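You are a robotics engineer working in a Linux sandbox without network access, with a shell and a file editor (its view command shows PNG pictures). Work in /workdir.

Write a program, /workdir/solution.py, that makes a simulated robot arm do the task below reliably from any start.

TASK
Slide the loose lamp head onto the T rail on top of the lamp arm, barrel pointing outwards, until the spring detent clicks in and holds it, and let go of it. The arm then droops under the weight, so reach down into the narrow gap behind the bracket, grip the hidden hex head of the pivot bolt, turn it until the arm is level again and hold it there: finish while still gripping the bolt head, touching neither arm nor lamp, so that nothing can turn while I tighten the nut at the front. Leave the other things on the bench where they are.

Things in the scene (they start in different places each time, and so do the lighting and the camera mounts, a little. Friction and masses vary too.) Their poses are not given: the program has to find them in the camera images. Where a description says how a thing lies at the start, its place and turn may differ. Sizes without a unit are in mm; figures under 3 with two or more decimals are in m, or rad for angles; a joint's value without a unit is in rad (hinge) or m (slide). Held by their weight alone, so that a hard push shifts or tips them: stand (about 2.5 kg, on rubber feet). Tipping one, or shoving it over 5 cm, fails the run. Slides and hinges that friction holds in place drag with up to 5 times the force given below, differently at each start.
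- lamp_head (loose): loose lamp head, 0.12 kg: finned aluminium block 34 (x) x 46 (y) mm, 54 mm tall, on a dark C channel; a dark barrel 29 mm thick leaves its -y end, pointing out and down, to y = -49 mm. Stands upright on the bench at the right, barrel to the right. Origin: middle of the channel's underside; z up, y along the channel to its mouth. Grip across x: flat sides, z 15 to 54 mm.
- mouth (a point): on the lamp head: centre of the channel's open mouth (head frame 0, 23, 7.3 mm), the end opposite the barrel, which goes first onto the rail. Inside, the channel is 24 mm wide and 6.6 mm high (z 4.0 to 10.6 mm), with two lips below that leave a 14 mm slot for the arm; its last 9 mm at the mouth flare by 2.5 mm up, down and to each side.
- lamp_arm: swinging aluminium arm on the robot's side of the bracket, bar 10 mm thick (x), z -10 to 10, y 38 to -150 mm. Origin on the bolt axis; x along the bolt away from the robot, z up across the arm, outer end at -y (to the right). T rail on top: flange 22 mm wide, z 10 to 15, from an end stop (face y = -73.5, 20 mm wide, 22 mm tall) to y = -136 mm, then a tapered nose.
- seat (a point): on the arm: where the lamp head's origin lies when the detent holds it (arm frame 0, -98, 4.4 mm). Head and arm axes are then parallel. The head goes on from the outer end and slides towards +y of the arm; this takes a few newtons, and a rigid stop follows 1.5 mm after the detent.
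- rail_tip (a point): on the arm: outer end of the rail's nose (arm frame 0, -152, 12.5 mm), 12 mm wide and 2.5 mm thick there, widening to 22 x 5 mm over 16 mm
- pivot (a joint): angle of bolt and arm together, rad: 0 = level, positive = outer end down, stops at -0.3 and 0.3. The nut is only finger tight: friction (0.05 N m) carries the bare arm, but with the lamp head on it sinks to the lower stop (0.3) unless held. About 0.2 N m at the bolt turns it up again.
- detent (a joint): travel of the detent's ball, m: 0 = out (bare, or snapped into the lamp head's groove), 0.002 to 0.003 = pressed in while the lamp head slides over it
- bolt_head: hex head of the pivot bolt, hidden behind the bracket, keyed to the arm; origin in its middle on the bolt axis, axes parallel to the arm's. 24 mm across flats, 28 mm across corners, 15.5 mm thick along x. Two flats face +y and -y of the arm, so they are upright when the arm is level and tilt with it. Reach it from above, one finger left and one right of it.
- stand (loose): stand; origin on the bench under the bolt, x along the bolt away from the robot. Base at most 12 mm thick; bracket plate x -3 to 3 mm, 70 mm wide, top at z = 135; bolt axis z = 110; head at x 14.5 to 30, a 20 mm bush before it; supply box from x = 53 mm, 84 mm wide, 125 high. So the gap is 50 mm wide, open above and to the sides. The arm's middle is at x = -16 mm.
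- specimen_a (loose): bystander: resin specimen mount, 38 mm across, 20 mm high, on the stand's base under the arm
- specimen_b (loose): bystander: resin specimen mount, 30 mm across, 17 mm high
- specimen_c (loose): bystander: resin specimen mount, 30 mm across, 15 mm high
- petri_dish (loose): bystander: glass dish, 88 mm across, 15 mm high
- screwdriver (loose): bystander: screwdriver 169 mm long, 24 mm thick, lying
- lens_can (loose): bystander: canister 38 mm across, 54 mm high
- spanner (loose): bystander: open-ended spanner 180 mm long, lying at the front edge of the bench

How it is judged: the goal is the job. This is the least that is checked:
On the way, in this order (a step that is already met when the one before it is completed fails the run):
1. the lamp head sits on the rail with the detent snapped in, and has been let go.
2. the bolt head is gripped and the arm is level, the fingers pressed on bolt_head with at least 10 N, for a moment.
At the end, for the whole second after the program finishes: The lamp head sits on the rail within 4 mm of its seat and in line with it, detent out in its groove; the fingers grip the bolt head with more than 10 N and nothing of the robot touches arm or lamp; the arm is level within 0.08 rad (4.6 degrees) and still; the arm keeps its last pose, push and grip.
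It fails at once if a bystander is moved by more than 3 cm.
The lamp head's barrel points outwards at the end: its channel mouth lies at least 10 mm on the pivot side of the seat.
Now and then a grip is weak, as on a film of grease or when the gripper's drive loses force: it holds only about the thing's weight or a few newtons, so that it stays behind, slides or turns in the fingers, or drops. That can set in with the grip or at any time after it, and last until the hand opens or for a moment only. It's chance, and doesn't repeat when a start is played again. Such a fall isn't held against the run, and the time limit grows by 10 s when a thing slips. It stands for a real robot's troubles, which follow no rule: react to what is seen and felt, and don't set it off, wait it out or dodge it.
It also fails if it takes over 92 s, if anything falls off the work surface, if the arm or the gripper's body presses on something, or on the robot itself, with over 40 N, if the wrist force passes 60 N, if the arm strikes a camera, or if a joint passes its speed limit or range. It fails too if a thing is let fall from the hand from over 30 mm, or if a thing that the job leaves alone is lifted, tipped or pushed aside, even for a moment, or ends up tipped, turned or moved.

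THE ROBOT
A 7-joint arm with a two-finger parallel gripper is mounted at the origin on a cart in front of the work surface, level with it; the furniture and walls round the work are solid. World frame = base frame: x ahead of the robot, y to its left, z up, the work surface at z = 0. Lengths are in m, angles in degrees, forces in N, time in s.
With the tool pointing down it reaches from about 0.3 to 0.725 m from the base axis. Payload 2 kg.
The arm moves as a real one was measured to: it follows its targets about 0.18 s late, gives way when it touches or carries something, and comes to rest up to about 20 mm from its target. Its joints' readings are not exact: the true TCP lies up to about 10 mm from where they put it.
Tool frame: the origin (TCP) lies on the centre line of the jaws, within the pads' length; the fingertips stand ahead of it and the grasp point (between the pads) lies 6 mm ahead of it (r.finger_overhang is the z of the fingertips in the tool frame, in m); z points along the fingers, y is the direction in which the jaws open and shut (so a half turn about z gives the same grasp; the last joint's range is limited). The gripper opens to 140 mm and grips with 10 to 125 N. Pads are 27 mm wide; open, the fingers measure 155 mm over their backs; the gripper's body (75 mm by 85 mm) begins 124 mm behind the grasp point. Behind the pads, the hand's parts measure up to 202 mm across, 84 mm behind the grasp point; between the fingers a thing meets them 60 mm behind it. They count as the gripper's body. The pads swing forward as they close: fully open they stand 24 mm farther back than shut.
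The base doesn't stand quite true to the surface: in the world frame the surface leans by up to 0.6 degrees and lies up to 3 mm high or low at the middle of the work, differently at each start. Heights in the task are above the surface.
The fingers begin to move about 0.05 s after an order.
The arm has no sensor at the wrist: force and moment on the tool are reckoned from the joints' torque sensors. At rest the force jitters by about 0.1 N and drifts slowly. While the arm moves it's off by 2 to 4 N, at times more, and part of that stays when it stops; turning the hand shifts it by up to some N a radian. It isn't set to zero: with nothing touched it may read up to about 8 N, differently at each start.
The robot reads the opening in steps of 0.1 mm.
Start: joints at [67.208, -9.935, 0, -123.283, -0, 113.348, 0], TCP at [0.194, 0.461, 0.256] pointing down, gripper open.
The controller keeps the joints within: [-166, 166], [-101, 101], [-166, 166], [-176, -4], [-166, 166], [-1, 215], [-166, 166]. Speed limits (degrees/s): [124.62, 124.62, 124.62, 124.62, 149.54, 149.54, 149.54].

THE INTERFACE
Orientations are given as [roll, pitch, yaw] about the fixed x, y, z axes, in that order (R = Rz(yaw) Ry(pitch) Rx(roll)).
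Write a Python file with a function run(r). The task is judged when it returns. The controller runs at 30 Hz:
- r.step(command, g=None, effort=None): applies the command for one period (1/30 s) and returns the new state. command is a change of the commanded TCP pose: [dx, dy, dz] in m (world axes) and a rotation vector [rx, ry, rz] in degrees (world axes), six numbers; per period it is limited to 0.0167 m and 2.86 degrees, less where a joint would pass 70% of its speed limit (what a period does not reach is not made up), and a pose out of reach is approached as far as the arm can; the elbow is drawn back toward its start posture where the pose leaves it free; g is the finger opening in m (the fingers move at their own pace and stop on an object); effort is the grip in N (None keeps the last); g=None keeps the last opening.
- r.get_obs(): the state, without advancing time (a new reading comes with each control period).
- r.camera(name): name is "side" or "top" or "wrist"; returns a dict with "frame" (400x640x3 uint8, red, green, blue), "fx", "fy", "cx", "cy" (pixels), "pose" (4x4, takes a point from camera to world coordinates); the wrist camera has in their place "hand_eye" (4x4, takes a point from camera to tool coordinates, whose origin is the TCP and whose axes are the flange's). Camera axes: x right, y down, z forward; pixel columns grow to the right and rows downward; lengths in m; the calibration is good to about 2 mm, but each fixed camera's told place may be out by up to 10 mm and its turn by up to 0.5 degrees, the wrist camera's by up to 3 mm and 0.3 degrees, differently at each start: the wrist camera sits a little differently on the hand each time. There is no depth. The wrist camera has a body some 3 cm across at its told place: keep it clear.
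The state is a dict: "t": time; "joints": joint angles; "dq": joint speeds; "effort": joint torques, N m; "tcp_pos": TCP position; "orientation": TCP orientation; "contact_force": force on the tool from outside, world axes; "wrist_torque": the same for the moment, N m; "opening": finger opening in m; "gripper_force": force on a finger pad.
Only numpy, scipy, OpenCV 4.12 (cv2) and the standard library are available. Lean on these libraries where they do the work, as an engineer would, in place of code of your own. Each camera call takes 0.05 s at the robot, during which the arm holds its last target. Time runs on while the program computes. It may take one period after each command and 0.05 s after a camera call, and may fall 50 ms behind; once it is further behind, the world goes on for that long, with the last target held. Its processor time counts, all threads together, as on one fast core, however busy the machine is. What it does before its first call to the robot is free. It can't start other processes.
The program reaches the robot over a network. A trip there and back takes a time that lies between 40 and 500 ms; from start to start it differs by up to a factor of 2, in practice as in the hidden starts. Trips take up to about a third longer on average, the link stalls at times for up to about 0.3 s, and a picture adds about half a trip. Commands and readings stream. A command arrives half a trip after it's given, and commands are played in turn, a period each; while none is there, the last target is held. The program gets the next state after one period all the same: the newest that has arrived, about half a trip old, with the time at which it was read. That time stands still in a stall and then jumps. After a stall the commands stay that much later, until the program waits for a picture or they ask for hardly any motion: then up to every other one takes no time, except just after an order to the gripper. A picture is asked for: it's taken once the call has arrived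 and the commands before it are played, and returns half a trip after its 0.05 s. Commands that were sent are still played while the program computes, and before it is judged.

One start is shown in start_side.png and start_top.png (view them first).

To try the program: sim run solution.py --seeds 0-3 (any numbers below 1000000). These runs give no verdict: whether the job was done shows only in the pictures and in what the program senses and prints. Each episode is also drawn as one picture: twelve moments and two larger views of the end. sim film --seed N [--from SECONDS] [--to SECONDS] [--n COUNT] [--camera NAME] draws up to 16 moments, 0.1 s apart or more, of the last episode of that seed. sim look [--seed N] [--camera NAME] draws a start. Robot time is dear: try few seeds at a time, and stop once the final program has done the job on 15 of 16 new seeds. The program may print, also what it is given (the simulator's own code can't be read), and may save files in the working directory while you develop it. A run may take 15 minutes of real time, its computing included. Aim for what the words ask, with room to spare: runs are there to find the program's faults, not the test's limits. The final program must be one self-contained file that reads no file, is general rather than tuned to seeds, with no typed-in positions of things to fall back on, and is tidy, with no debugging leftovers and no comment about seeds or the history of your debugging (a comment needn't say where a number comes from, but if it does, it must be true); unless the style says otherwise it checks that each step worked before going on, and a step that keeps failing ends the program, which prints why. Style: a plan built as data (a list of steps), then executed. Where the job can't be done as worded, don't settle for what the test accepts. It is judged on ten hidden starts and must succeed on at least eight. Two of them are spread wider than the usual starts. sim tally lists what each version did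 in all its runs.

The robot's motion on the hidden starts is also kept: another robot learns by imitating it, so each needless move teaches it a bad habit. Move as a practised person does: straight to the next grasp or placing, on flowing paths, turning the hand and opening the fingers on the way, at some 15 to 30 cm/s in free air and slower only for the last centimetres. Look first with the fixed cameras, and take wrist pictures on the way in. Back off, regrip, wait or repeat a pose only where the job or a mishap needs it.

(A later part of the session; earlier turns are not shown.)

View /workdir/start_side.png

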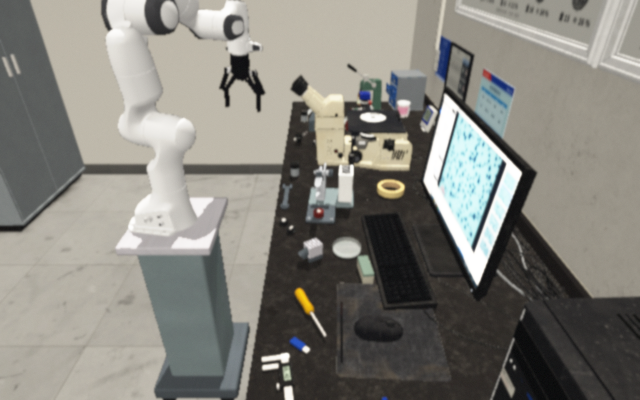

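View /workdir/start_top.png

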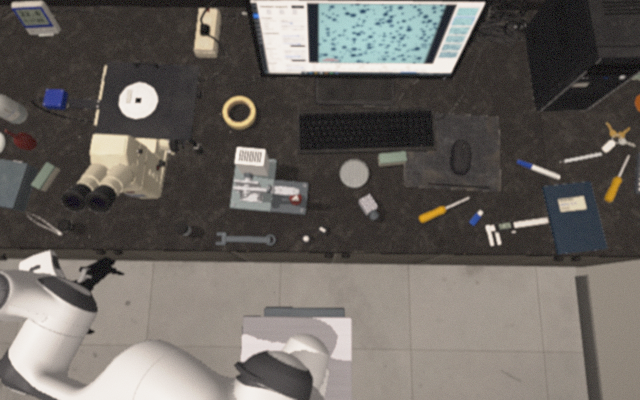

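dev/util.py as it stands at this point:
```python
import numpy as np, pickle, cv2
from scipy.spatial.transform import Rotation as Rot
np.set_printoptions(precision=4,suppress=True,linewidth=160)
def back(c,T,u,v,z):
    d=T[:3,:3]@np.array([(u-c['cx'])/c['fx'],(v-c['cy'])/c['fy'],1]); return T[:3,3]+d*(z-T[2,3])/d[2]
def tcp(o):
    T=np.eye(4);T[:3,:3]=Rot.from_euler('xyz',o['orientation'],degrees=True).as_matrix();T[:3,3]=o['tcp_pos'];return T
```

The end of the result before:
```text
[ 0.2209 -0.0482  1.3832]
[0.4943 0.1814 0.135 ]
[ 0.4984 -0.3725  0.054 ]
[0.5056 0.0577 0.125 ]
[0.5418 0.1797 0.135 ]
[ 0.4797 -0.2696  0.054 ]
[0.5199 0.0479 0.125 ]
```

```bash
cd /workdir; cat > dev/probe1.py <<'E'
import numpy as np, pickle
from scipy.spatial.transform import Rotation as Rot
def ori(yaw,tilt=0): return Rot.from_euler('z',yaw,degrees=True)*Rot.from_euler('x',180,degrees=True)*Rot.from_euler('y',tilt,degrees=True)
def run(r):
    o=r.get_obs(); P=np.array([0.194,0.461,0.256]); R=ori(67.208); A=np.array([67.208,0.])
    log=[];pics=[]
    def go(p,yaw,tilt=0,g=None,wait=15,pic=True):
        nonlocal P,R,A
        p=np.array(p);a=np.array([yaw,tilt],float);P0=P.copy();A0=A.copy()
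        n=int(30*max(0.6,np.linalg.norm(p-P)/0.18,np.linalg.norm(a-A)/40))
        for i in range(1,n+1+wait):
            s=min(i/n,1);s=s*s*(3-2*s)
            Pn=P0+(p-P0)*s;A=A0+(a-A0)*s;Rn=ori(*A)
            o=r.step(np.r_[Pn-P,(Rn*R.inv()).as_rotvec(degrees=True)],g=g)
            P,R=Pn,Rn;log.append((P.copy(),R.as_rotvec(),o))
        if pic:
            c=r.camera('wrist');c['obs']=r.get_obs();c['before']=o;pics.append(c)
    go([0.45,0.14,0.26],67)
    go([0.44,0.12,0.20],30,25)
    go([0.42,0.11,0.17],5,35)
    go([0.52,0.17,0.20],5,0,g=0.06)
    go([0.53,0.10,0.22],-84,0,g=0.034)
    go([0.50,-0.01,0.22],-84,-20)
    go([0.50,-0.015,0.155],-84,0)
    go([0.50,-0.025,0.155],-84,25)
    go([0.50,-0.372,0.16],-60,0,g=0.08)
    go([0.50,-0.372,0.10],-60,0)
    go([0.48,-0.35,0.10],-30,35)
    go([0.48,-0.39,0.10],40,35)
    go([0.50,-0.372,0.12],90,0)
    go([0.50,-0.015,0.155],96,0,g=0.034)
    pickle.dump((log,pics),open('/workdir/dev/data/probe1.pkl','wb'))
E
sim run dev/probe1.py --seeds 1; cd dev; python3 -c "
from util import *
log,pics=pickle.load(open('data/probe1.pkl','rb'))
f=[p['frame'][...,::-1] for p in pics]
cv2.imwrite('/tmp/a.png',np.vstack([np.hstack(f[i:i+2]) for i in range(0,8,2)]))
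cv2.imwrite('/tmp/b.png',np.vstack([np.hstack(f[i:i+2]) for i in range(8,14,2)]))
"
```

View /tmp/a.png

View /tmp/b.png

```text
seed 1: ran (36.67 s)
  peaks (forces smoothed over 0.04 s; joint_speed as a share of its limit): {'wrist_N': 3.74, 'joint_speed': 0.72}
seed 1 drawn, picture: /workdir/pics/film_3_1.png
1 run
```

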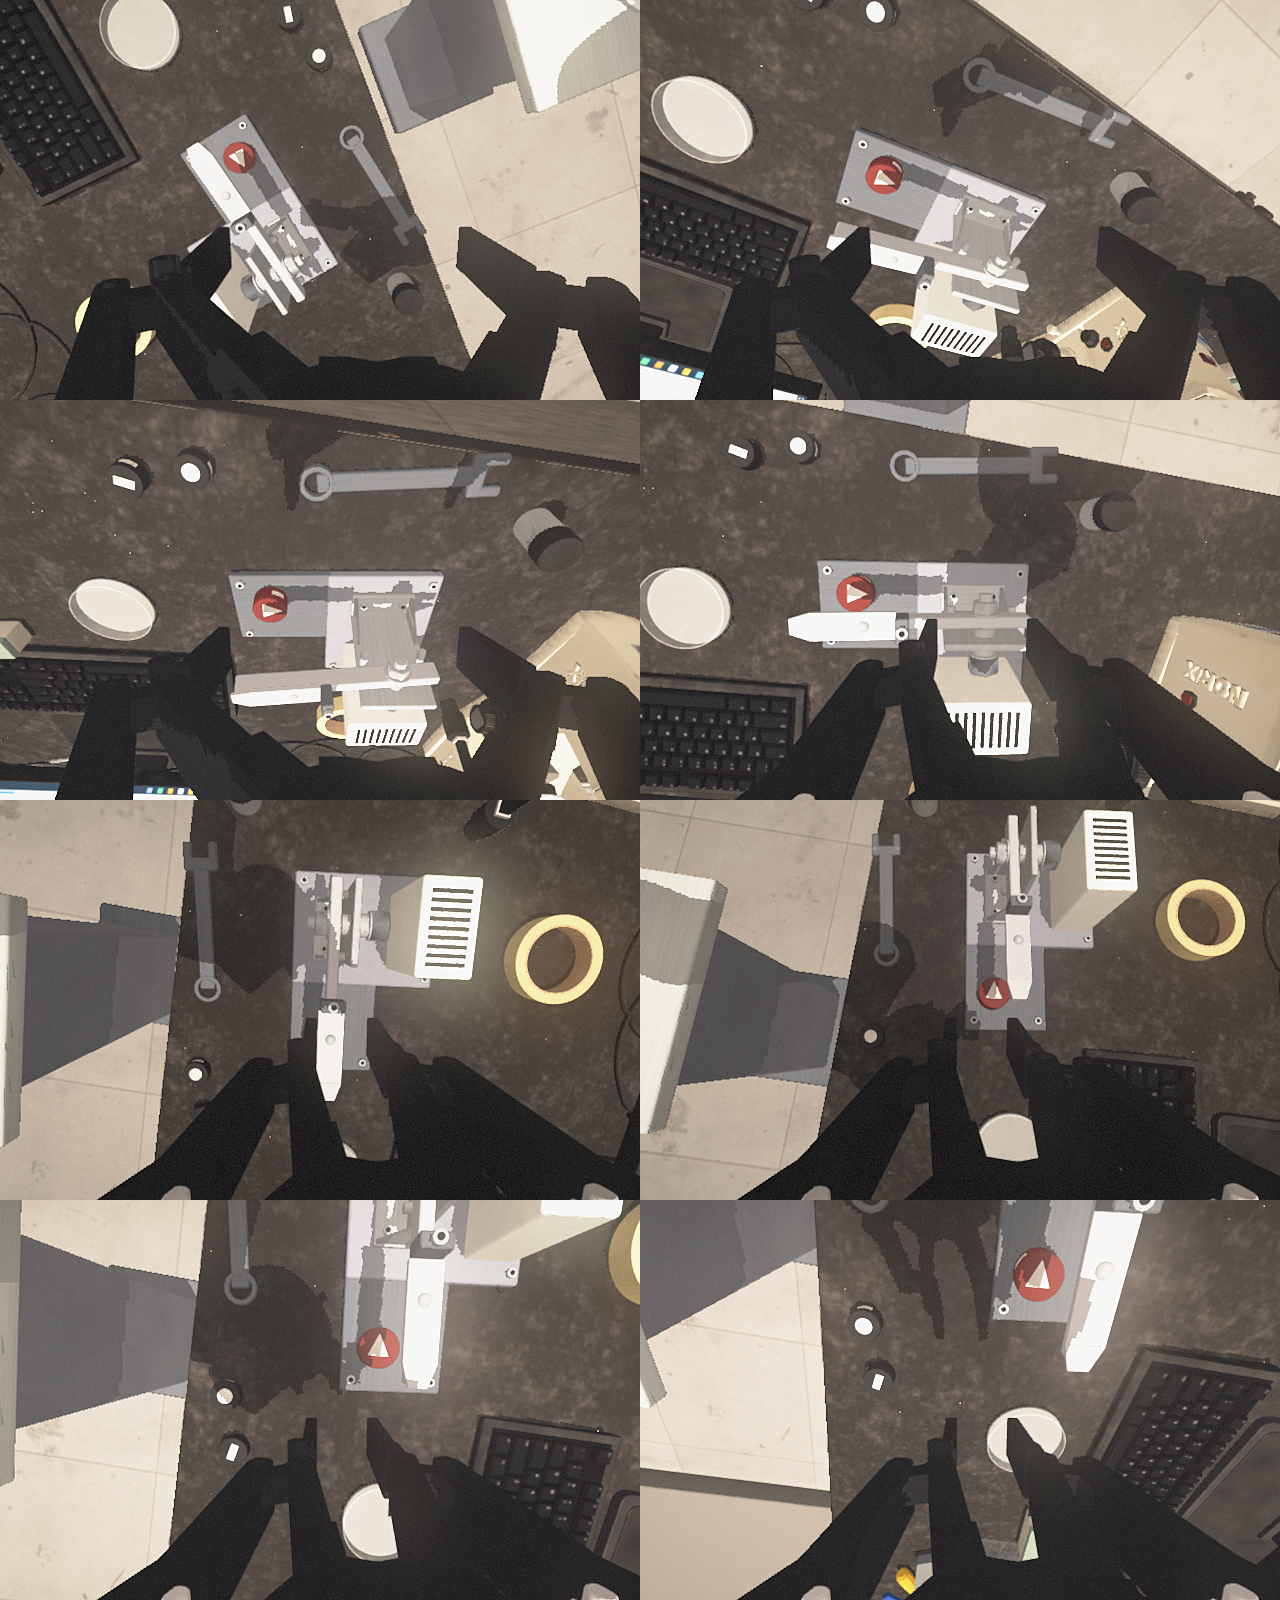

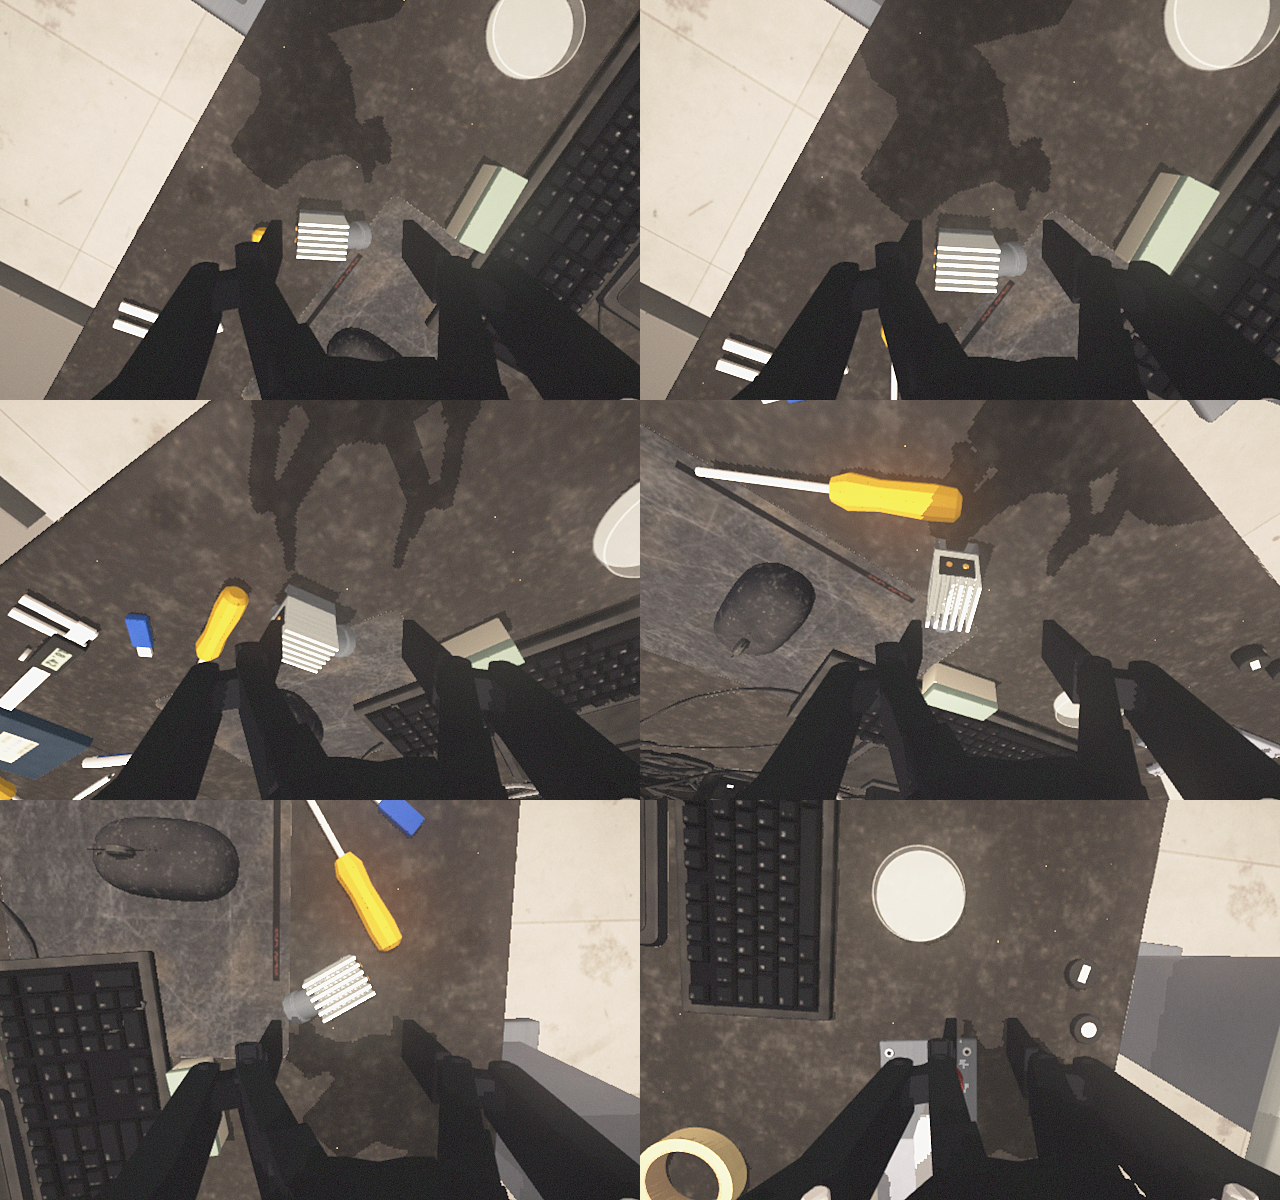

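```bash
cd /workdir/dev; python3 -c "
from util import *
log,pics=pickle.load(open('data/probe1.pkl','rb'))
for p in pics:
    i=[k for k,l in enumerate(log) if l[2]['t']==p['before']['t']][-1]
    P,rv,o=log[i];o2=p['obs']
    e=lambda o:np.r_[(o['tcp_pos']-P)*1e3,(Rot.from_euler('xyz',o['orientation'],degrees=True)*Rot.from_rotvec(rv).inv()).as_rotvec(degrees=True)].round(2)
    print(o['t'],o2['t'],e(o),e(o2),o2['contact_force'].round(1),o2['joints'].round(0),o2['opening'])
for P,rv,o in log[:170:3]: print(o['t'],P,o['tcp_pos'],o['contact_force'].round(1),o['dq'].round(1))
"
```

View /workdir/pics/film_3_1.png

```text
2.5333 3.3 [-12.29   6.33  -5.09   0.61   0.23  -1.09] [-5.3  -2.47 -5.82 -0.61 -0.06 -0.84] [-0.1 -2.1 -1.1] [  36.  -17.  -17. -129.   -6.  113.  -44.] 0.13994399999999999
4.9 5.65 [ 6.82  0.06 -4.28 -2.13  2.41  3.86] [ 0.77 -0.8  -8.11 -0.9   1.08  1.07] [-4.4 -3.9 -2. ] [  21.  -32.  -10. -162.    5.  153.  -23.] 0.13994399999999999
6.825 7.5833 [ 4.67 12.97 -2.68  0.22  3.93  6.71] [ 2.1   7.25 -2.62  0.44  2.73  3.05] [-7.7 -3.3 -3.1] [   5.  -37.   22. -175.   26.  171.   -6.] 0.13994399999999999
8.9417 9.6917 [-26.8   -7.25   5.02   1.25  -5.37   3.97] [-2.31  4.57 -5.47  3.05 -0.37  3.61] [-4.5 -2.9 -0.5] [  -8.   -0.   25. -122.    3.  123.    7.] 0.059976
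12.4 13.1583 [ 2.81  5.05 -6.74  0.93 -1.85  5.49] [ 2.78  4.2  -6.39  0.94 -1.83  3.65] [-8.5  4.5 -0.4] [   2.   -3.    9. -122.    1.  121.   90.] 0.034
14.2917 15.0417 [10.23  7.85 -4.85 -4.45 -2.21  1.21] [ 2.3  -6.01 -3.42 -1.2  -2.27  1.73] [-8.   2.4 -0.7] [  -6.   -4.   -6. -124.   19.  114.   61.] 0.034
16.15 16.9 [ 2.03  0.93  7.66  3.73 -0.45  3.28] [-1.46  5.4  -4.74  0.86 -0.7   3.53] [-8.5  4.1 -0.3] [  -4.   -4.    2. -134.    1.  130.   78.] 0.034
18.0083 18.75 [ 0.24  4.77 -1.66  4.42  0.31  3.99] [-2.23  3.66 -1.41  0.85 -0.2   3.85] [-7.5  5.1 -2.7] [  -0.   -4.   10. -136.  -30.  128.  109.] 0.034
21.1583 21.9083 [-10.72   7.24  -1.27  -0.98  -2.08   1.02] [-3.59  0.35 -3.   -0.17 -1.83  1.95] [-9.1  1.8 -0.9] [ -27.   14.  -11. -109.    5.  124.   18.] 0.079968
23.0167 23.7583 [-4.32  0.07 12.26  0.34 -0.78  1.93] [-3.29  0.82 -4.37  0.81 -0.79  1.89] [-7.9  1.9 -0.9] [ -30.   20.   -7. -110.    5.  130.   18.] 0.079968
25.4 26.1583 [ 6.41 -3.58 -7.47  4.65  4.43 -2.59] [ 5.34 -0.98 -5.49  3.67  3.6  -0.75] [-8.9  0.3 -3.5] [ -46.    6.   16. -144.   42.  181.  -42.] 0.079968
28.4 29.1583 [ 0.86  5.11  0.95 -1.74  3.95 -4.11] [ 4.12  1.97 -0.36 -1.85  3.62 -1.96] [-3.2 -3.5 -4.3] [ -62.   21.   11. -112.   35.  127. -112.] 0.079968
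31.1583 31.9083 [11.13  1.4  -5.22 -1.34  0.62 -4.07] [ 5.99 -0.23 -4.19 -2.88  0.88 -1.88] [ 1.  -0.  -1.4] [ -42.   19.    7. -108.   -7.  128. -119.] 0.079968
34.3833 35.1333 [10.32 -8.64 -4.61 -4.13 -0.05  0.59] [ 9.89 -3.77 -4.17 -4.08 -0.05  0.55] [ 2.2  0.3 -0.5] [ -14.   -2.   14. -131.   -5.  129.  -94.] 0.034
0.0 [0.1942 0.4608 0.256 ] [0.1935 0.4606 0.2529] [ 0. -3. -1.] [-0.1 -0.   0.   0.1  0.   0.1  0. ]
0.0 [0.1966 0.4578 0.256 ] [0.1935 0.4606 0.2529] [ 0. -3. -1.] [-0.1 -0.   0.   0.1  0.   0.1  0. ]
0.0 [0.2016 0.4515 0.2561] [0.1935 0.4606 0.2529] [ 0. -3. -1.] [-0.1 -0.   0.   0.1  0.   0.1  0. ]
0.1083 [0.209  0.4422 0.2562] [0.1935 0.4606 0.2529] [ 0.1 -3.1 -1. ] [ 0.1  0.  -0.   0.   0.   0.   0. ]
0.1917 [0.2185 0.4303 0.2564] [0.1935 0.4606 0.2529] [-0.  -3.  -1.1] [-0.   0.   0.  -0.   0.1 -0.   0. ]
0.2917 [0.2298 0.416  0.2566] [0.1935 0.4606 0.2529] [-0.1 -2.9 -1.1] [-0.  -0.1 -0.  -0.  -0.  -0.   0. ]
0.3917 [0.2428 0.3998 0.2568] [0.1935 0.4606 0.2529] [-0.  -2.9 -1.1] [ 0. -0.  0. -0.  0. -0.  0.]
0.5083 [0.257  0.3819 0.257 ] [0.1938 0.4604 0.2529] [-0.6 -2.7 -0.6] [-0.1 -0.  -1.1 -0.1 -0.  -0.  -0. ]
0.6 [0.2724 0.3627 0.2572] [0.1958 0.4592 0.2525] [-0.1 -2.2 -1.7] [-1.9  0.  -3.2 -1.2 -0.  -0.  -0. ]
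0.7 [0.2885 0.3425 0.2575] [0.2013 0.4551 0.251 ] [-1.3 -2.5 -2.1] [-4.9 -1.5 -5.7 -3.7 -0.   0.  -7.9]
0.8 [0.3051 0.3217 0.2577] [0.2102 0.4473 0.2495] [-0.7 -1.9 -1.6] [ -7.8  -5.8  -8.3  -7.4  -0.    0.  -14.2]
0.9083 [0.322  0.3005 0.258 ] [0.2229 0.4346 0.2489] [ 0.2 -0.7 -0.9] [-10.1 -10.3 -10.5 -10.5  -2.   -0.  -18.4]
1.0083 [0.3389 0.2793 0.2583] [0.2369 0.4196 0.2493] [-0.8 -2.7 -1.5] [-11.5 -13.1 -12.  -12.3  -3.9  -0.  -20.8]
1.1 [0.3555 0.2585 0.2585] [0.2507 0.4039 0.2502] [ 0.3 -2.1 -1.9] [-12.8 -14.2 -13.  -12.8  -5.   -0.  -22.7]
1.2083 [0.3716 0.2383 0.2588] [0.2679 0.3834 0.2512] [-0.2 -2.2 -0.9] [-14.3 -13.8 -14.1 -12.3  -5.9   0.  -24.7]
1.3 [0.387  0.2191 0.259 ] [0.283  0.3649 0.2518] [-0.3 -1.7 -0. ] [-15.5 -12.6 -14.8 -11.   -6.6   0.  -26.3]
1.4 [0.4012 0.2012 0.2592] [0.3    0.3438 0.2522] [ 0.3 -3.  -1.5] [-16.6 -10.6 -15.4  -9.   -6.9  -0.  -27.8]
1.5 [0.4142 0.185  0.2594] [0.3171 0.3221 0.2525] [ 0.1 -2.  -1.6] [-17.6  -8.1 -15.6  -6.5  -6.9  -0.  -29. ]
1.6 [0.4255 0.1707 0.2596] [0.3343 0.3002 0.2526] [ 0.3 -2.5 -1. ] [-18.1  -5.4 -15.5  -3.7  -6.4  -0.  -29.7]
1.7083 [0.435  0.1588 0.2598] [0.3525 0.2767 0.2528] [-0.1 -2.7 -1.1] [-18.3  -2.4 -14.9  -0.7  -5.6  -0.  -29.9]
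1.8 [0.4424 0.1495 0.2599] [0.3671 0.2572 0.2527] [ 0.1 -2.  -1.5] [-18.2  -0.6 -14.1   0.   -4.6   0.1 -29.5]
1.9083 [0.4474 0.1432 0.26  ] [0.3821 0.2343 0.2517] [ 0.4 -2.7 -0.3] [-17.6  -0.  -12.8  -0.   -3.5  -0.  -28.3]
2.0 [0.4498 0.1402 0.26  ] [0.3928 0.2159 0.2508] [ 0.8 -2.4 -0.8] [-16.9   0.1 -11.3   0.3  -2.4  -0.  -26.9]
2.1083 [0.45 0.14 0.26] [0.4039 0.1961 0.2508] [ 1.1 -3.1 -0.7] [-15.6  -0.   -9.4   2.1  -1.1  -0.1 -24.5]
2.2 [0.45 0.14 0.26] [0.4124 0.1818 0.2521] [ 0.8 -3.2 -1.7] [-14.7   0.9  -7.4   3.9  -0.   -0.  -22.1]
2.3083 [0.45 0.14 0.26] [0.4221 0.1672 0.2539] [-0.1 -3.  -1.4] [-13.5   3.8  -4.6   5.7   0.    0.  -18.6]
2.4 [0.45 0.14 0.26] [0.4294 0.1571 0.2549] [ 0.6 -2.5 -1.3] [-12.2   5.8  -2.    6.1  -0.1  -0.  -15.1]
2.5083 [0.45 0.14 0.26] [0.4364 0.1479 0.255 ] [-0.6 -2.1 -1.6] [ -9.5   6.2   0.    5.3  -0.    0.1 -10.3]
3.3667 [0.4499 0.1398 0.2594] [0.4447 0.1375 0.2542] [-0.3 -1.7 -1. ] [-0.3  0.1  0.3  0.  -0.   0.1 -0. ]
3.4583 [0.4494 0.1388 0.2563] [0.4447 0.1375 0.2541] [-0.3 -1.9 -0.8] [-0.1  0.1  0.1 -0.   0.  -0.  -0. ]
3.5667 [0.4485 0.137  0.2511] [0.4447 0.1375 0.2541] [ 0.1 -1.5 -1.2] [-0.  -0.   0.1 -0.   0.1  0.  -0. ]
3.6583 [0.4474 0.1348 0.2444] [0.4447 0.1376 0.2541] [ 0.1 -1.5 -1.2] [-0.  0. -0.  0.  0. -0. -0.]
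3.7667 [0.4461 0.1323 0.2368] [0.4447 0.1375 0.2541] [ 0.1 -1.4 -1.4] [ 0. -0. -0. -0.  0.  0. -0.]
3.85 [0.4448 0.1295 0.2286] [0.4447 0.1376 0.2541] [ 0.2 -1.4 -1.4] [-0.4  0.   0.4 -0.1  0.3 -0.   0. ]
3.9583 [0.4434 0.1269 0.2206] [0.4445 0.1378 0.2542] [-0.3 -1.5 -0.8] [-5.3  0.   3.1  0.   5.1  0.3  0. ]
4.0667 [0.4422 0.1244 0.2132] [0.4465 0.1382 0.2542] [-0.1 -0.8 -1. ] [-10.5  -0.1   2.7  -4.1  11.2  12.1   0. ]
4.1583 [0.4412 0.1223 0.207 ] [0.4509 0.1378 0.2509] [ 0.  -2.  -0.2] [-13.9  -1.2   1.3 -13.8  13.8  25.8   7.4]
4.2583 [0.4404 0.1208 0.2024] [0.4558 0.1354 0.2432] [ 0.7 -3.1  0. ] [-15.6  -8.    0.8 -27.   13.6  38.4  17.7]
4.3583 [0.44   0.1201 0.2002] [0.4587 0.1319 0.2337] [ 0.3 -3.  -2.1] [-16.4 -16.4   1.9 -38.2  12.7  47.4  24.8]
4.4583 [0.44 0.12 0.2 ] [0.4595 0.128  0.2246] [-0.6 -3.8 -0.6] [-16.9 -23.1   4.1 -45.7  11.   53.4  29.5]
4.5667 [0.44 0.12 0.2 ] [0.4582 0.1245 0.2159] [-0.8 -4.3 -1.8] [-16.3 -26.3   7.2 -49.1   8.7  55.8  31.6]
4.6667 [0.44 0.12 0.2 ] [0.4548 0.122  0.2089] [-2.2 -3.4 -2.3] [-14.1 -24.3   9.1 -44.8   6.6  50.3  30.2]
4.7583 [0.44 0.12 0.2 ] [0.4518 0.121  0.2034] [-3.5 -4.4 -0.9] [-13.  -20.9  11.3 -41.    5.7  47.9  29.1]
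4.8667 [0.44 0.12 0.2 ] [0.4481 0.1202 0.1974] [-3.9 -4.4 -2. ] [-10.4 -15.3  11.  -32.3   4.   37.   22.6]
5.725 [0.4394 0.1197 0.1992] [0.4408 0.1192 0.1919] [-4.4 -3.9 -1.8] [-0.  -0.  -0.  -0.   0.1  0.  -0. ]
5.8167 [0.4369 0.1184 0.1953] [0.4408 0.1192 0.1919] [-4.4 -4.  -1.8] [ 0. -0.  0. -0. -0. -0. -0.]
5.9167 [0.433  0.1165 0.1894] [0.4408 0.1192 0.1919] [-4.5 -4.  -1.9] [-0.  -0.   0.  -0.   0.  -0.1  0. ]
6.0167 [0.4285 0.1143 0.1828] [0.4408 0.1192 0.1919] [-4.5 -4.  -1.9] [ 0.  -0.1  0.  -0.  -0.  -0.   0. ]
6.125 [0.4243 0.1122 0.1765] [0.4408 0.1192 0.1919] [-4.5 -4.  -1.9] [ 0.   0.  -0.  -0.  -0.  -0.1 -0. ]
6.2167 [0.4212 0.1106 0.1718] [0.4408 0.1192 0.1919] [-4.6 -4.  -1.8] [-0.3  0.   0.3  0.   0.4  0.2  0. ]
6.325 [0.42 0.11 0.17] [0.4417 0.1191 0.1921] [-4.4 -3.7 -2.3] [-5.9 -0.6  7.9 -5.6  2.1 12.3 13.5]
6.425 [0.42 0.11 0.17] [0.443  0.1187 0.1907] [-3.6 -3.4 -2.2] [-13.7  -3.4  20.5 -17.2   1.5  29.   34.5]
6.525 [0.42 0.11 0.17] [0.4424 0.1187 0.1868] [-3.7 -4.5 -1.7] [-22.2  -6.8  37.5 -29.1   0.9  43.4  56.3]
6.625 [0.42 0.11 0.17] [0.4386 0.1197 0.1806] [-4.4 -4.7 -1.2] [-29.1  -8.9  54.7 -34.4   3.4  48.   69.5]
6.725 [0.42 0.11 0.17] [0.4317 0.1218 0.1733] [-5.6 -3.4 -3.6] [-30.2  -9.5  67.8 -27.5  49.3  31.9  24. ]
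6.825 [0.42 0.11 0.17] [0.4247 0.123  0.1673] [-7.5 -2.5 -4. ] [-30.4  -9.2  71.  -12.1  89.8  10.8 -12.8]
7.6833 [0.4237 0.1122 0.1711] [0.4221 0.1172 0.1674] [-7.6 -3.4 -3. ] [ 0.   0.1  0.   0.   0.   0.  -0. ]
```

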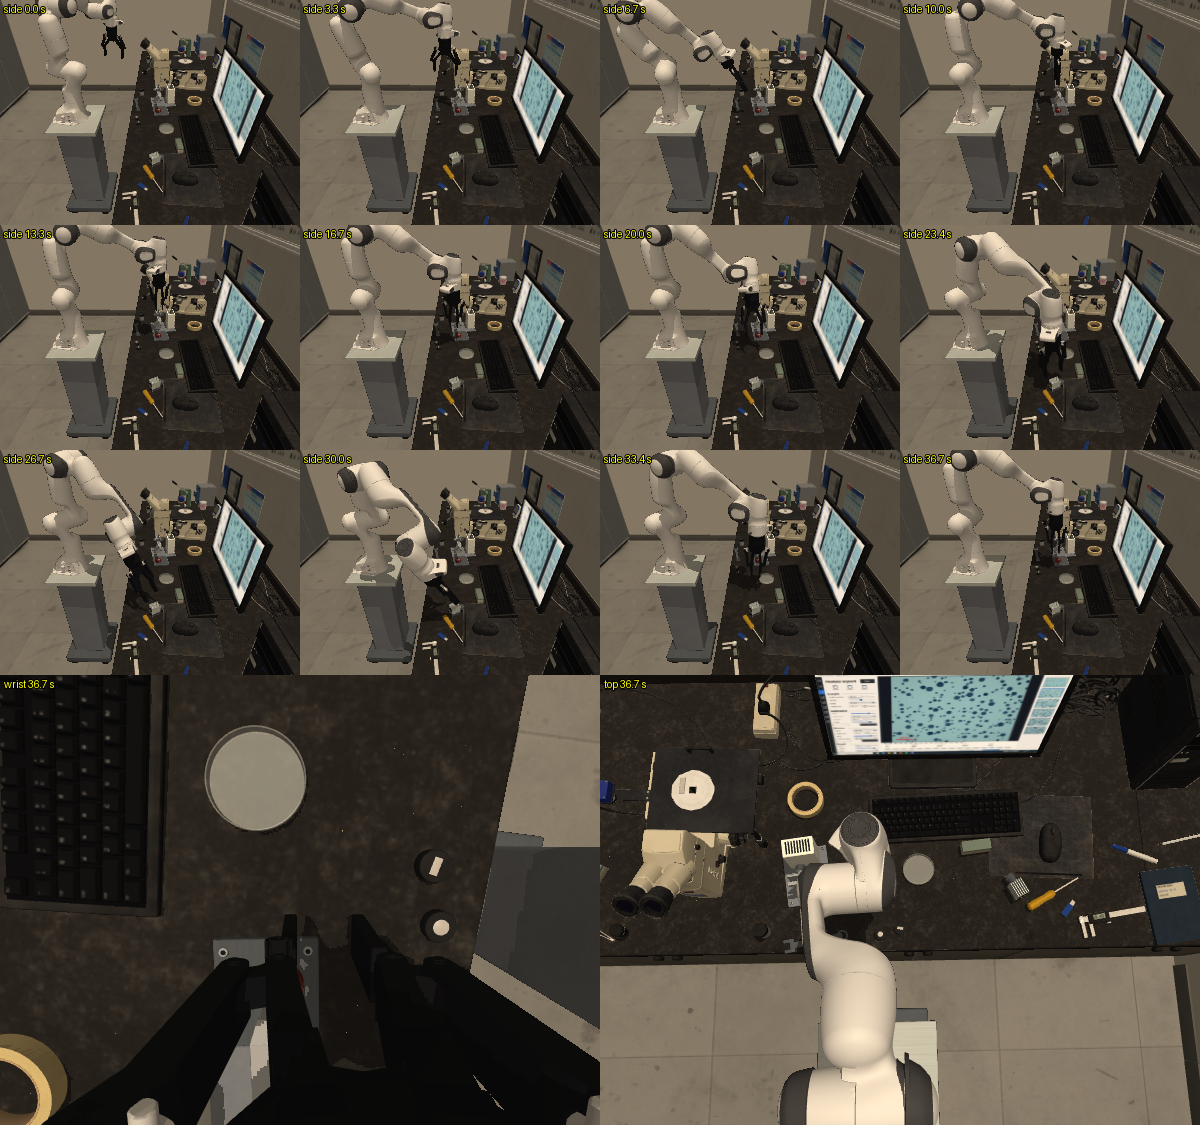

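```bash
cd /workdir/dev; python3 -c "
from util import *
log,pics=pickle.load(open('data/probe1.pkl','rb'))
f=[p['frame'][...,::-1] for p in pics]
z=lambda i,x,y,w,h,s:cv2.resize(f[i][y:y+h,x:x+w],None,fx=s,fy=s,interpolation=cv2.INTER_CUBIC)
cv2.imwrite('/tmp/a.png',np.hstack([z(4,280,60,220,250,4),z(5,310,0,220,250,4)]))
cv2.imwrite('/tmp/b.png',np.vstack([z(2,190,150,280,210,4),z(3,130,150,280,210,4)]))
cv2.imwrite('/tmp/c.png',np.vstack([np.hstack([z(9,280,200,120,110,7),z(10,260,175,120,110,7)]),np.hstack([z(11,255,130,120,110,7),z(12,270,135,120,110,7)])]))
"
```

View /tmp/a.png

View /tmp/b.png

View /tmp/c.png

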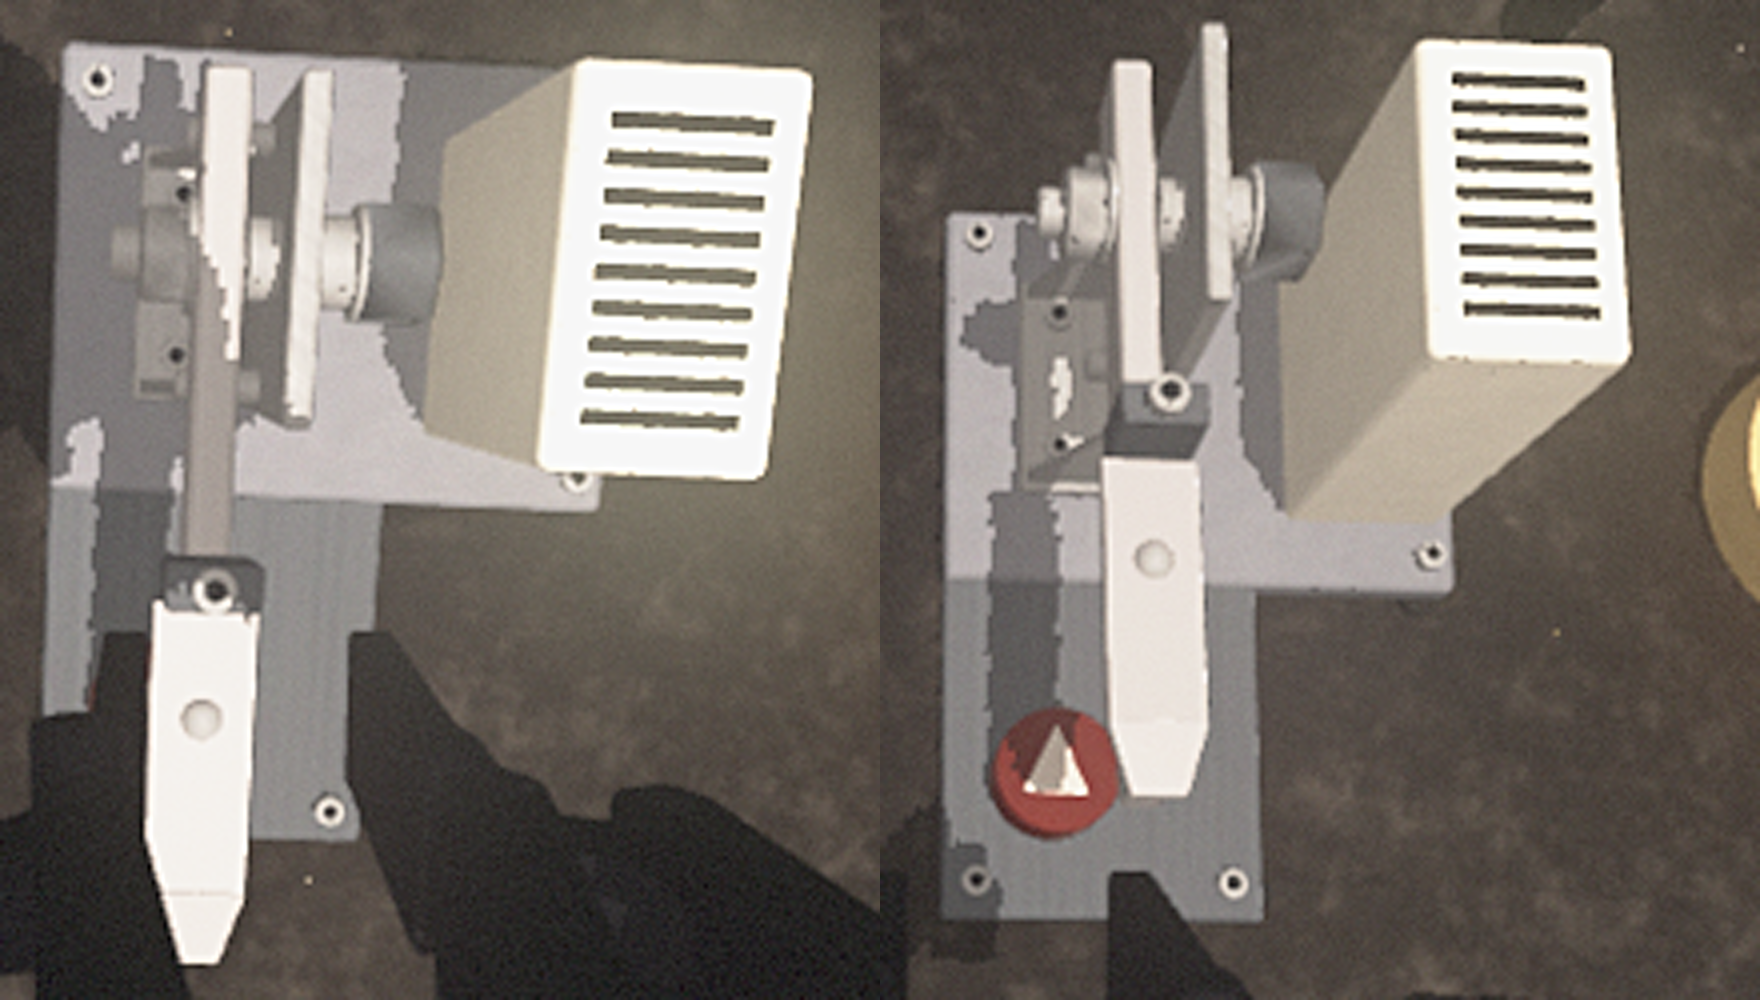

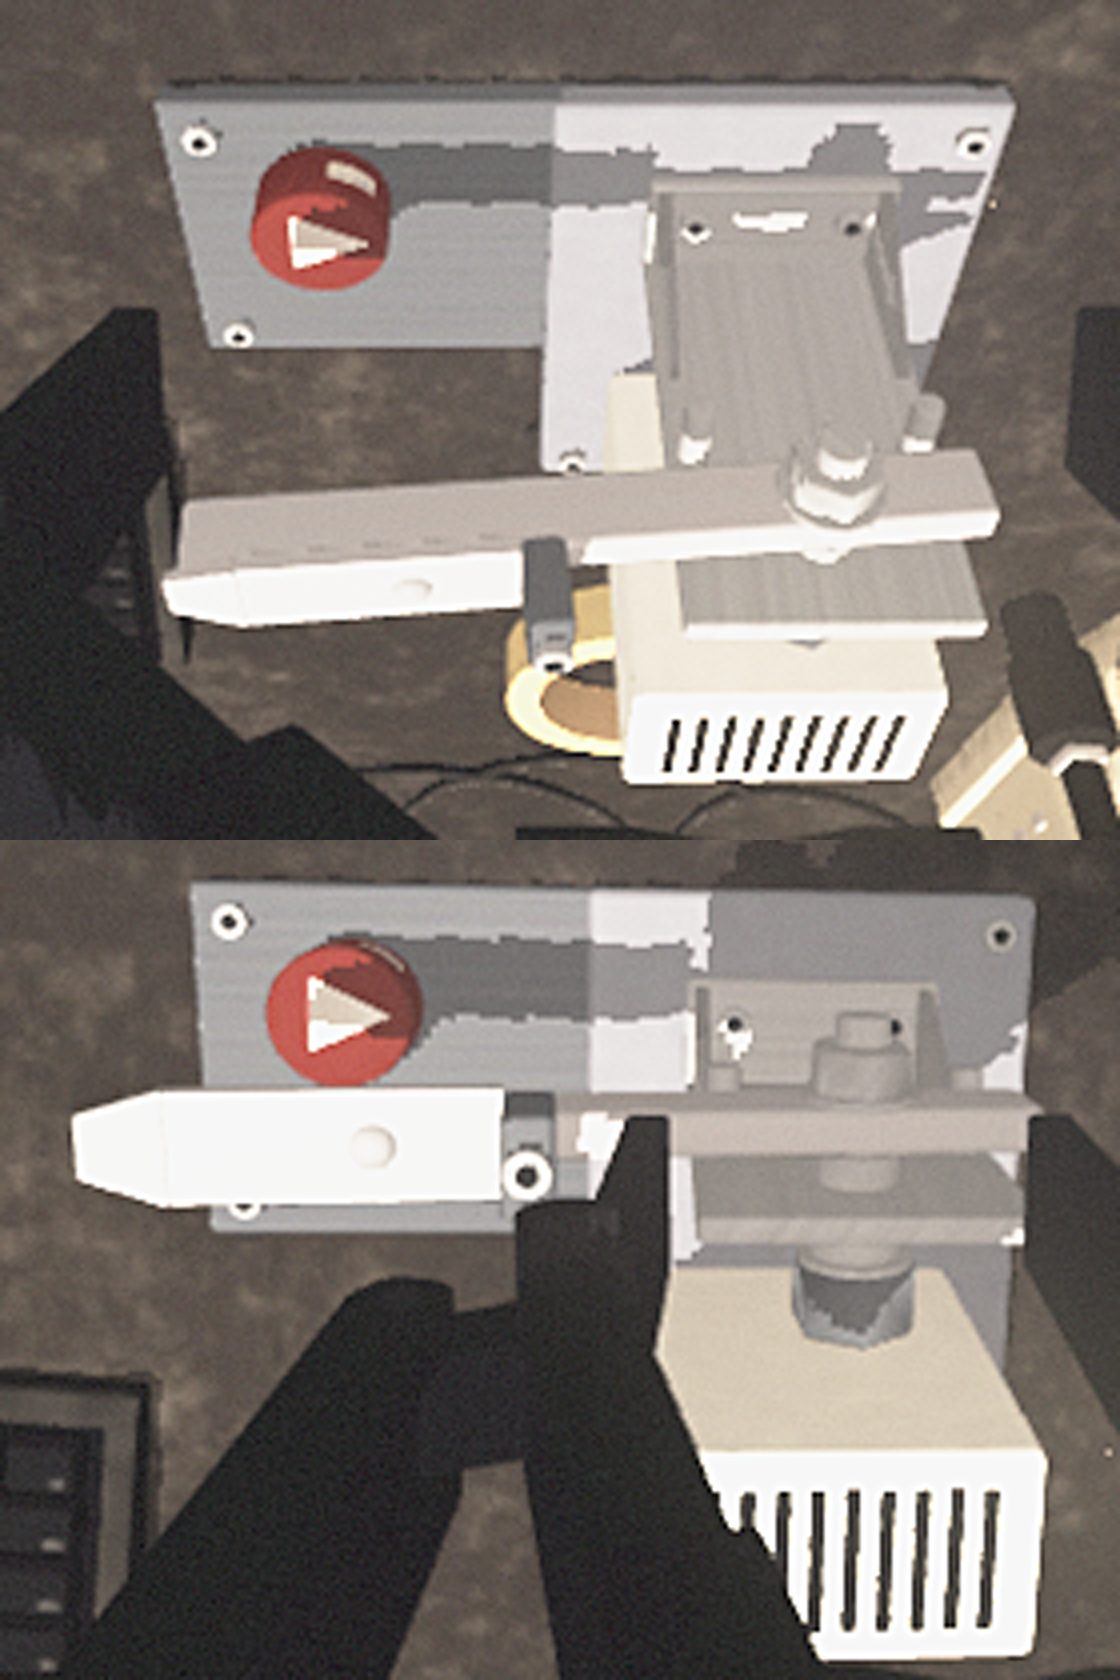

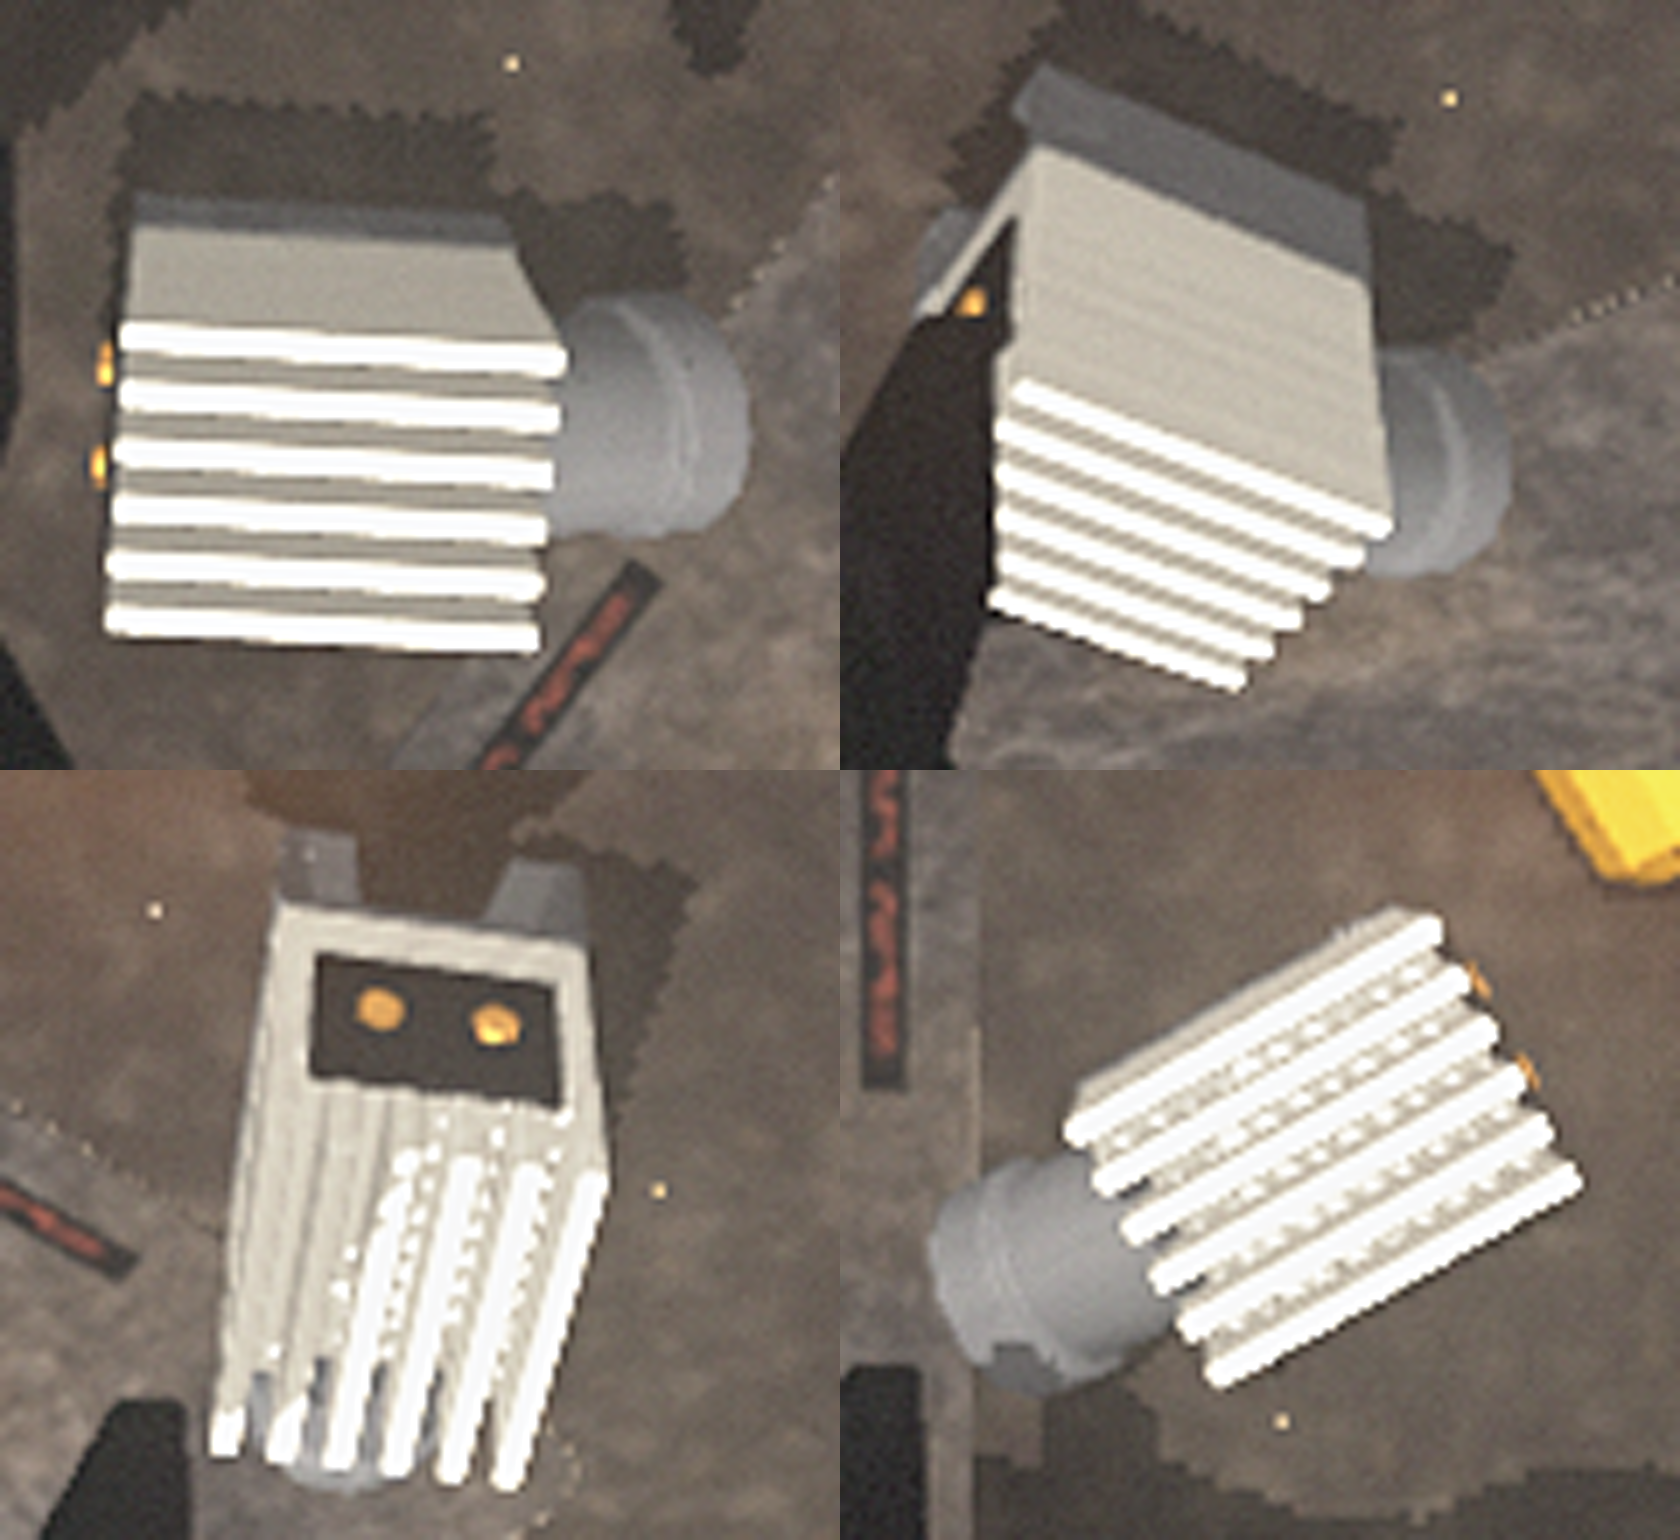

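```bash
cd /workdir/dev; cat > ba0.py <<'E'
from util import *
from scipy.optimize import least_squares
log,pics=pickle.load(open('data/probe1.pkl','rb'))
V={4:((280,60),dict(A=(97,79),B=(577,479),D=(330,811),b1=(577,57),b2=(815,69),b3=(765,482),b4=(535,470),k1=(318,70),k2=(298,418),c1=(63,42),c2=(600,513),c3=(358,839),v1=(612,120),v2=(774,128),v3=(581,416),v4=(739,423),ss=(214,591),t1=(180,964),t2=(216,965),det=(201,719),seam=(50,488))),
5:((90,0),dict(A=(979,233),B=(1433,553),C=(976,880),D=(1234,883),b1=(1415,39),b2=(1612,45),b3=(1633,363),b4=(1428,360),k1=(1215,24),k2=(1219,296),c1=(946,213),c2=(1453,585),c3=(1265,919),c4=(941,917),v1=(1453,78),v2=(1585,84),v3=(1464,310),v4=(1600,313),ss=(1170,390),t1=(1130,795),t2=(1189,795),det=(1154,558),seam=(945,578))),
2:((190,150),dict(A=(974,146),C=(198,142),D=(238,336),B=(573,465),c1=(1016,103),c4=(155,101),c3=(210,347),b1=(948,692),b2=(912,782),b3=(624,781),b4=(636,692),k1=(985,629),k2=(686,631),v1=(900,716),v2=(880,771),v3=(676,720),v4=(668,771),ss=(553,664),seam=(555,106))),
3:((130,-60),dict(A=(1000,935),C=(229,921),c1=(1036,897),c4=(191,882),c3=(211,1231),b1=(1048,1452),b2=(1033,1658),k1=(1024,1230),k2=(706,1230),v1=(993,1491),v2=(988,1628),ss=(526,1176),t1=(72,1114),t2=(76,1176),det=(373,1147),seam=(590,892)))}
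names=sorted({k for v in V.values() for k in v[1]})
c=pics[0]
def uv(i,n): o,d=V[i];return np.array(o)+(np.array(d[n])+.5)/4-.5
T0={i:tcp(pics[i]['obs'])@c['hand_eye'] for i in V}
def se3(p):
    T=np.eye(4);T[:3,:3]=Rot.from_rotvec(p[3:]).as_matrix();T[:3,3]=p[:3];return T
def res(x):
    P=dict(zip(names,x[30:].reshape(-1,3)));S=se3(x[24:30]);r=[]
    for j,i in enumerate(V):
        T=np.linalg.inv(T0[i]@se3(x[6*j:6*j+6]))@S
        for n in V[i][1]:
            p=T[:3,:3]@P[n]+T[:3,3];r+=list((p[:2]/p[2]*c['fx']+[c['cx'],c['cy']]-uv(i,n))/.4)
        r+=list(x[6*j:6*j+6]/[.004,.004,.004,.01,.01,.01])
    r+=list((P['k1']-[0,.035,.135])/.0005)+list((P['k2']-[0,-.035,.135])/.0005)+[(P[n][2]-.125)/.0005 for n in('b1','b2','b3','b4')]+[(P[n][0]-.0525)/.001 for n in('b1','b4')]+[(P['c1'][2]-.012)/.001,(P['c1'][0]-P['c4'][0])/.0003,(P['A'][0]-P['C'][0])/.0002,(P['C'][2]-P['D'][2])/.0002,(P['A'][2]-P['B'][2])/.0002]
    return r
x=np.r_[np.zeros(24),.494,.181,0,0,0,.1,np.tile([0,0,.05],len(names))]
s=least_squares(res,x,x_scale=.01);print(s.cost,len(s.fun)-len(x));print(s.x[:30].reshape(-1,6))
for n,p in zip(names,s.x[30:].reshape(-1,3)):print(n,(p*1e3).round(1))
E
python3 ba0.py
```

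```text
158.1963948502983 100
[[ 0.0017 -0.0004 -0.0005  0.0052 -0.002  -0.0023]
 [ 0.0016  0.0012 -0.0029  0.0093  0.0092 -0.0043]
 [ 0.0002 -0.0045 -0.0003 -0.0005 -0.0147 -0.0033]
 [ 0.0008  0.0002  0.0005  0.0088  0.0008 -0.0013]
 [ 0.5367  0.1859  0.0001 -0.0019 -0.0113  0.1282]]
A [-47.3  51.1  16.8]
B [ 98.8 -54.4  16.8]
C [ -47.3 -161.4   15.8]
D [  32.4 -161.2   15.8]
b1 [ 53.5  41.8 124.3]
b2 [102.9  41.5 125.3]
b3 [103.  -43.1 125.3]
b4 [ 52.9 -42.8 124.3]
c1 [-57.6  61.6  11.2]
c2 [106.1 -64.6  16.4]
c3 [  42.7 -172.2   11.4]
c4 [ -57.6 -172.5   11. ]
det [-16.7 -97.8 135.3]
k1 [ -0.3  33.9 135.6]
k2 [ -0.1 -33.9 135.3]
seam [-57.2 -64.1  12.2]
ss [-16.5 -66.5 153.4]
t1 [ -21.6 -153.2  136.1]
t2 [ -10.9 -152.6  138.3]
v1 [ 61.6  29.7 126.5]
v2 [ 95.1  30.2 126. ]
v3 [ 61.1 -31.2 127.2]
v4 [ 95.3 -30.8 126.1]
```

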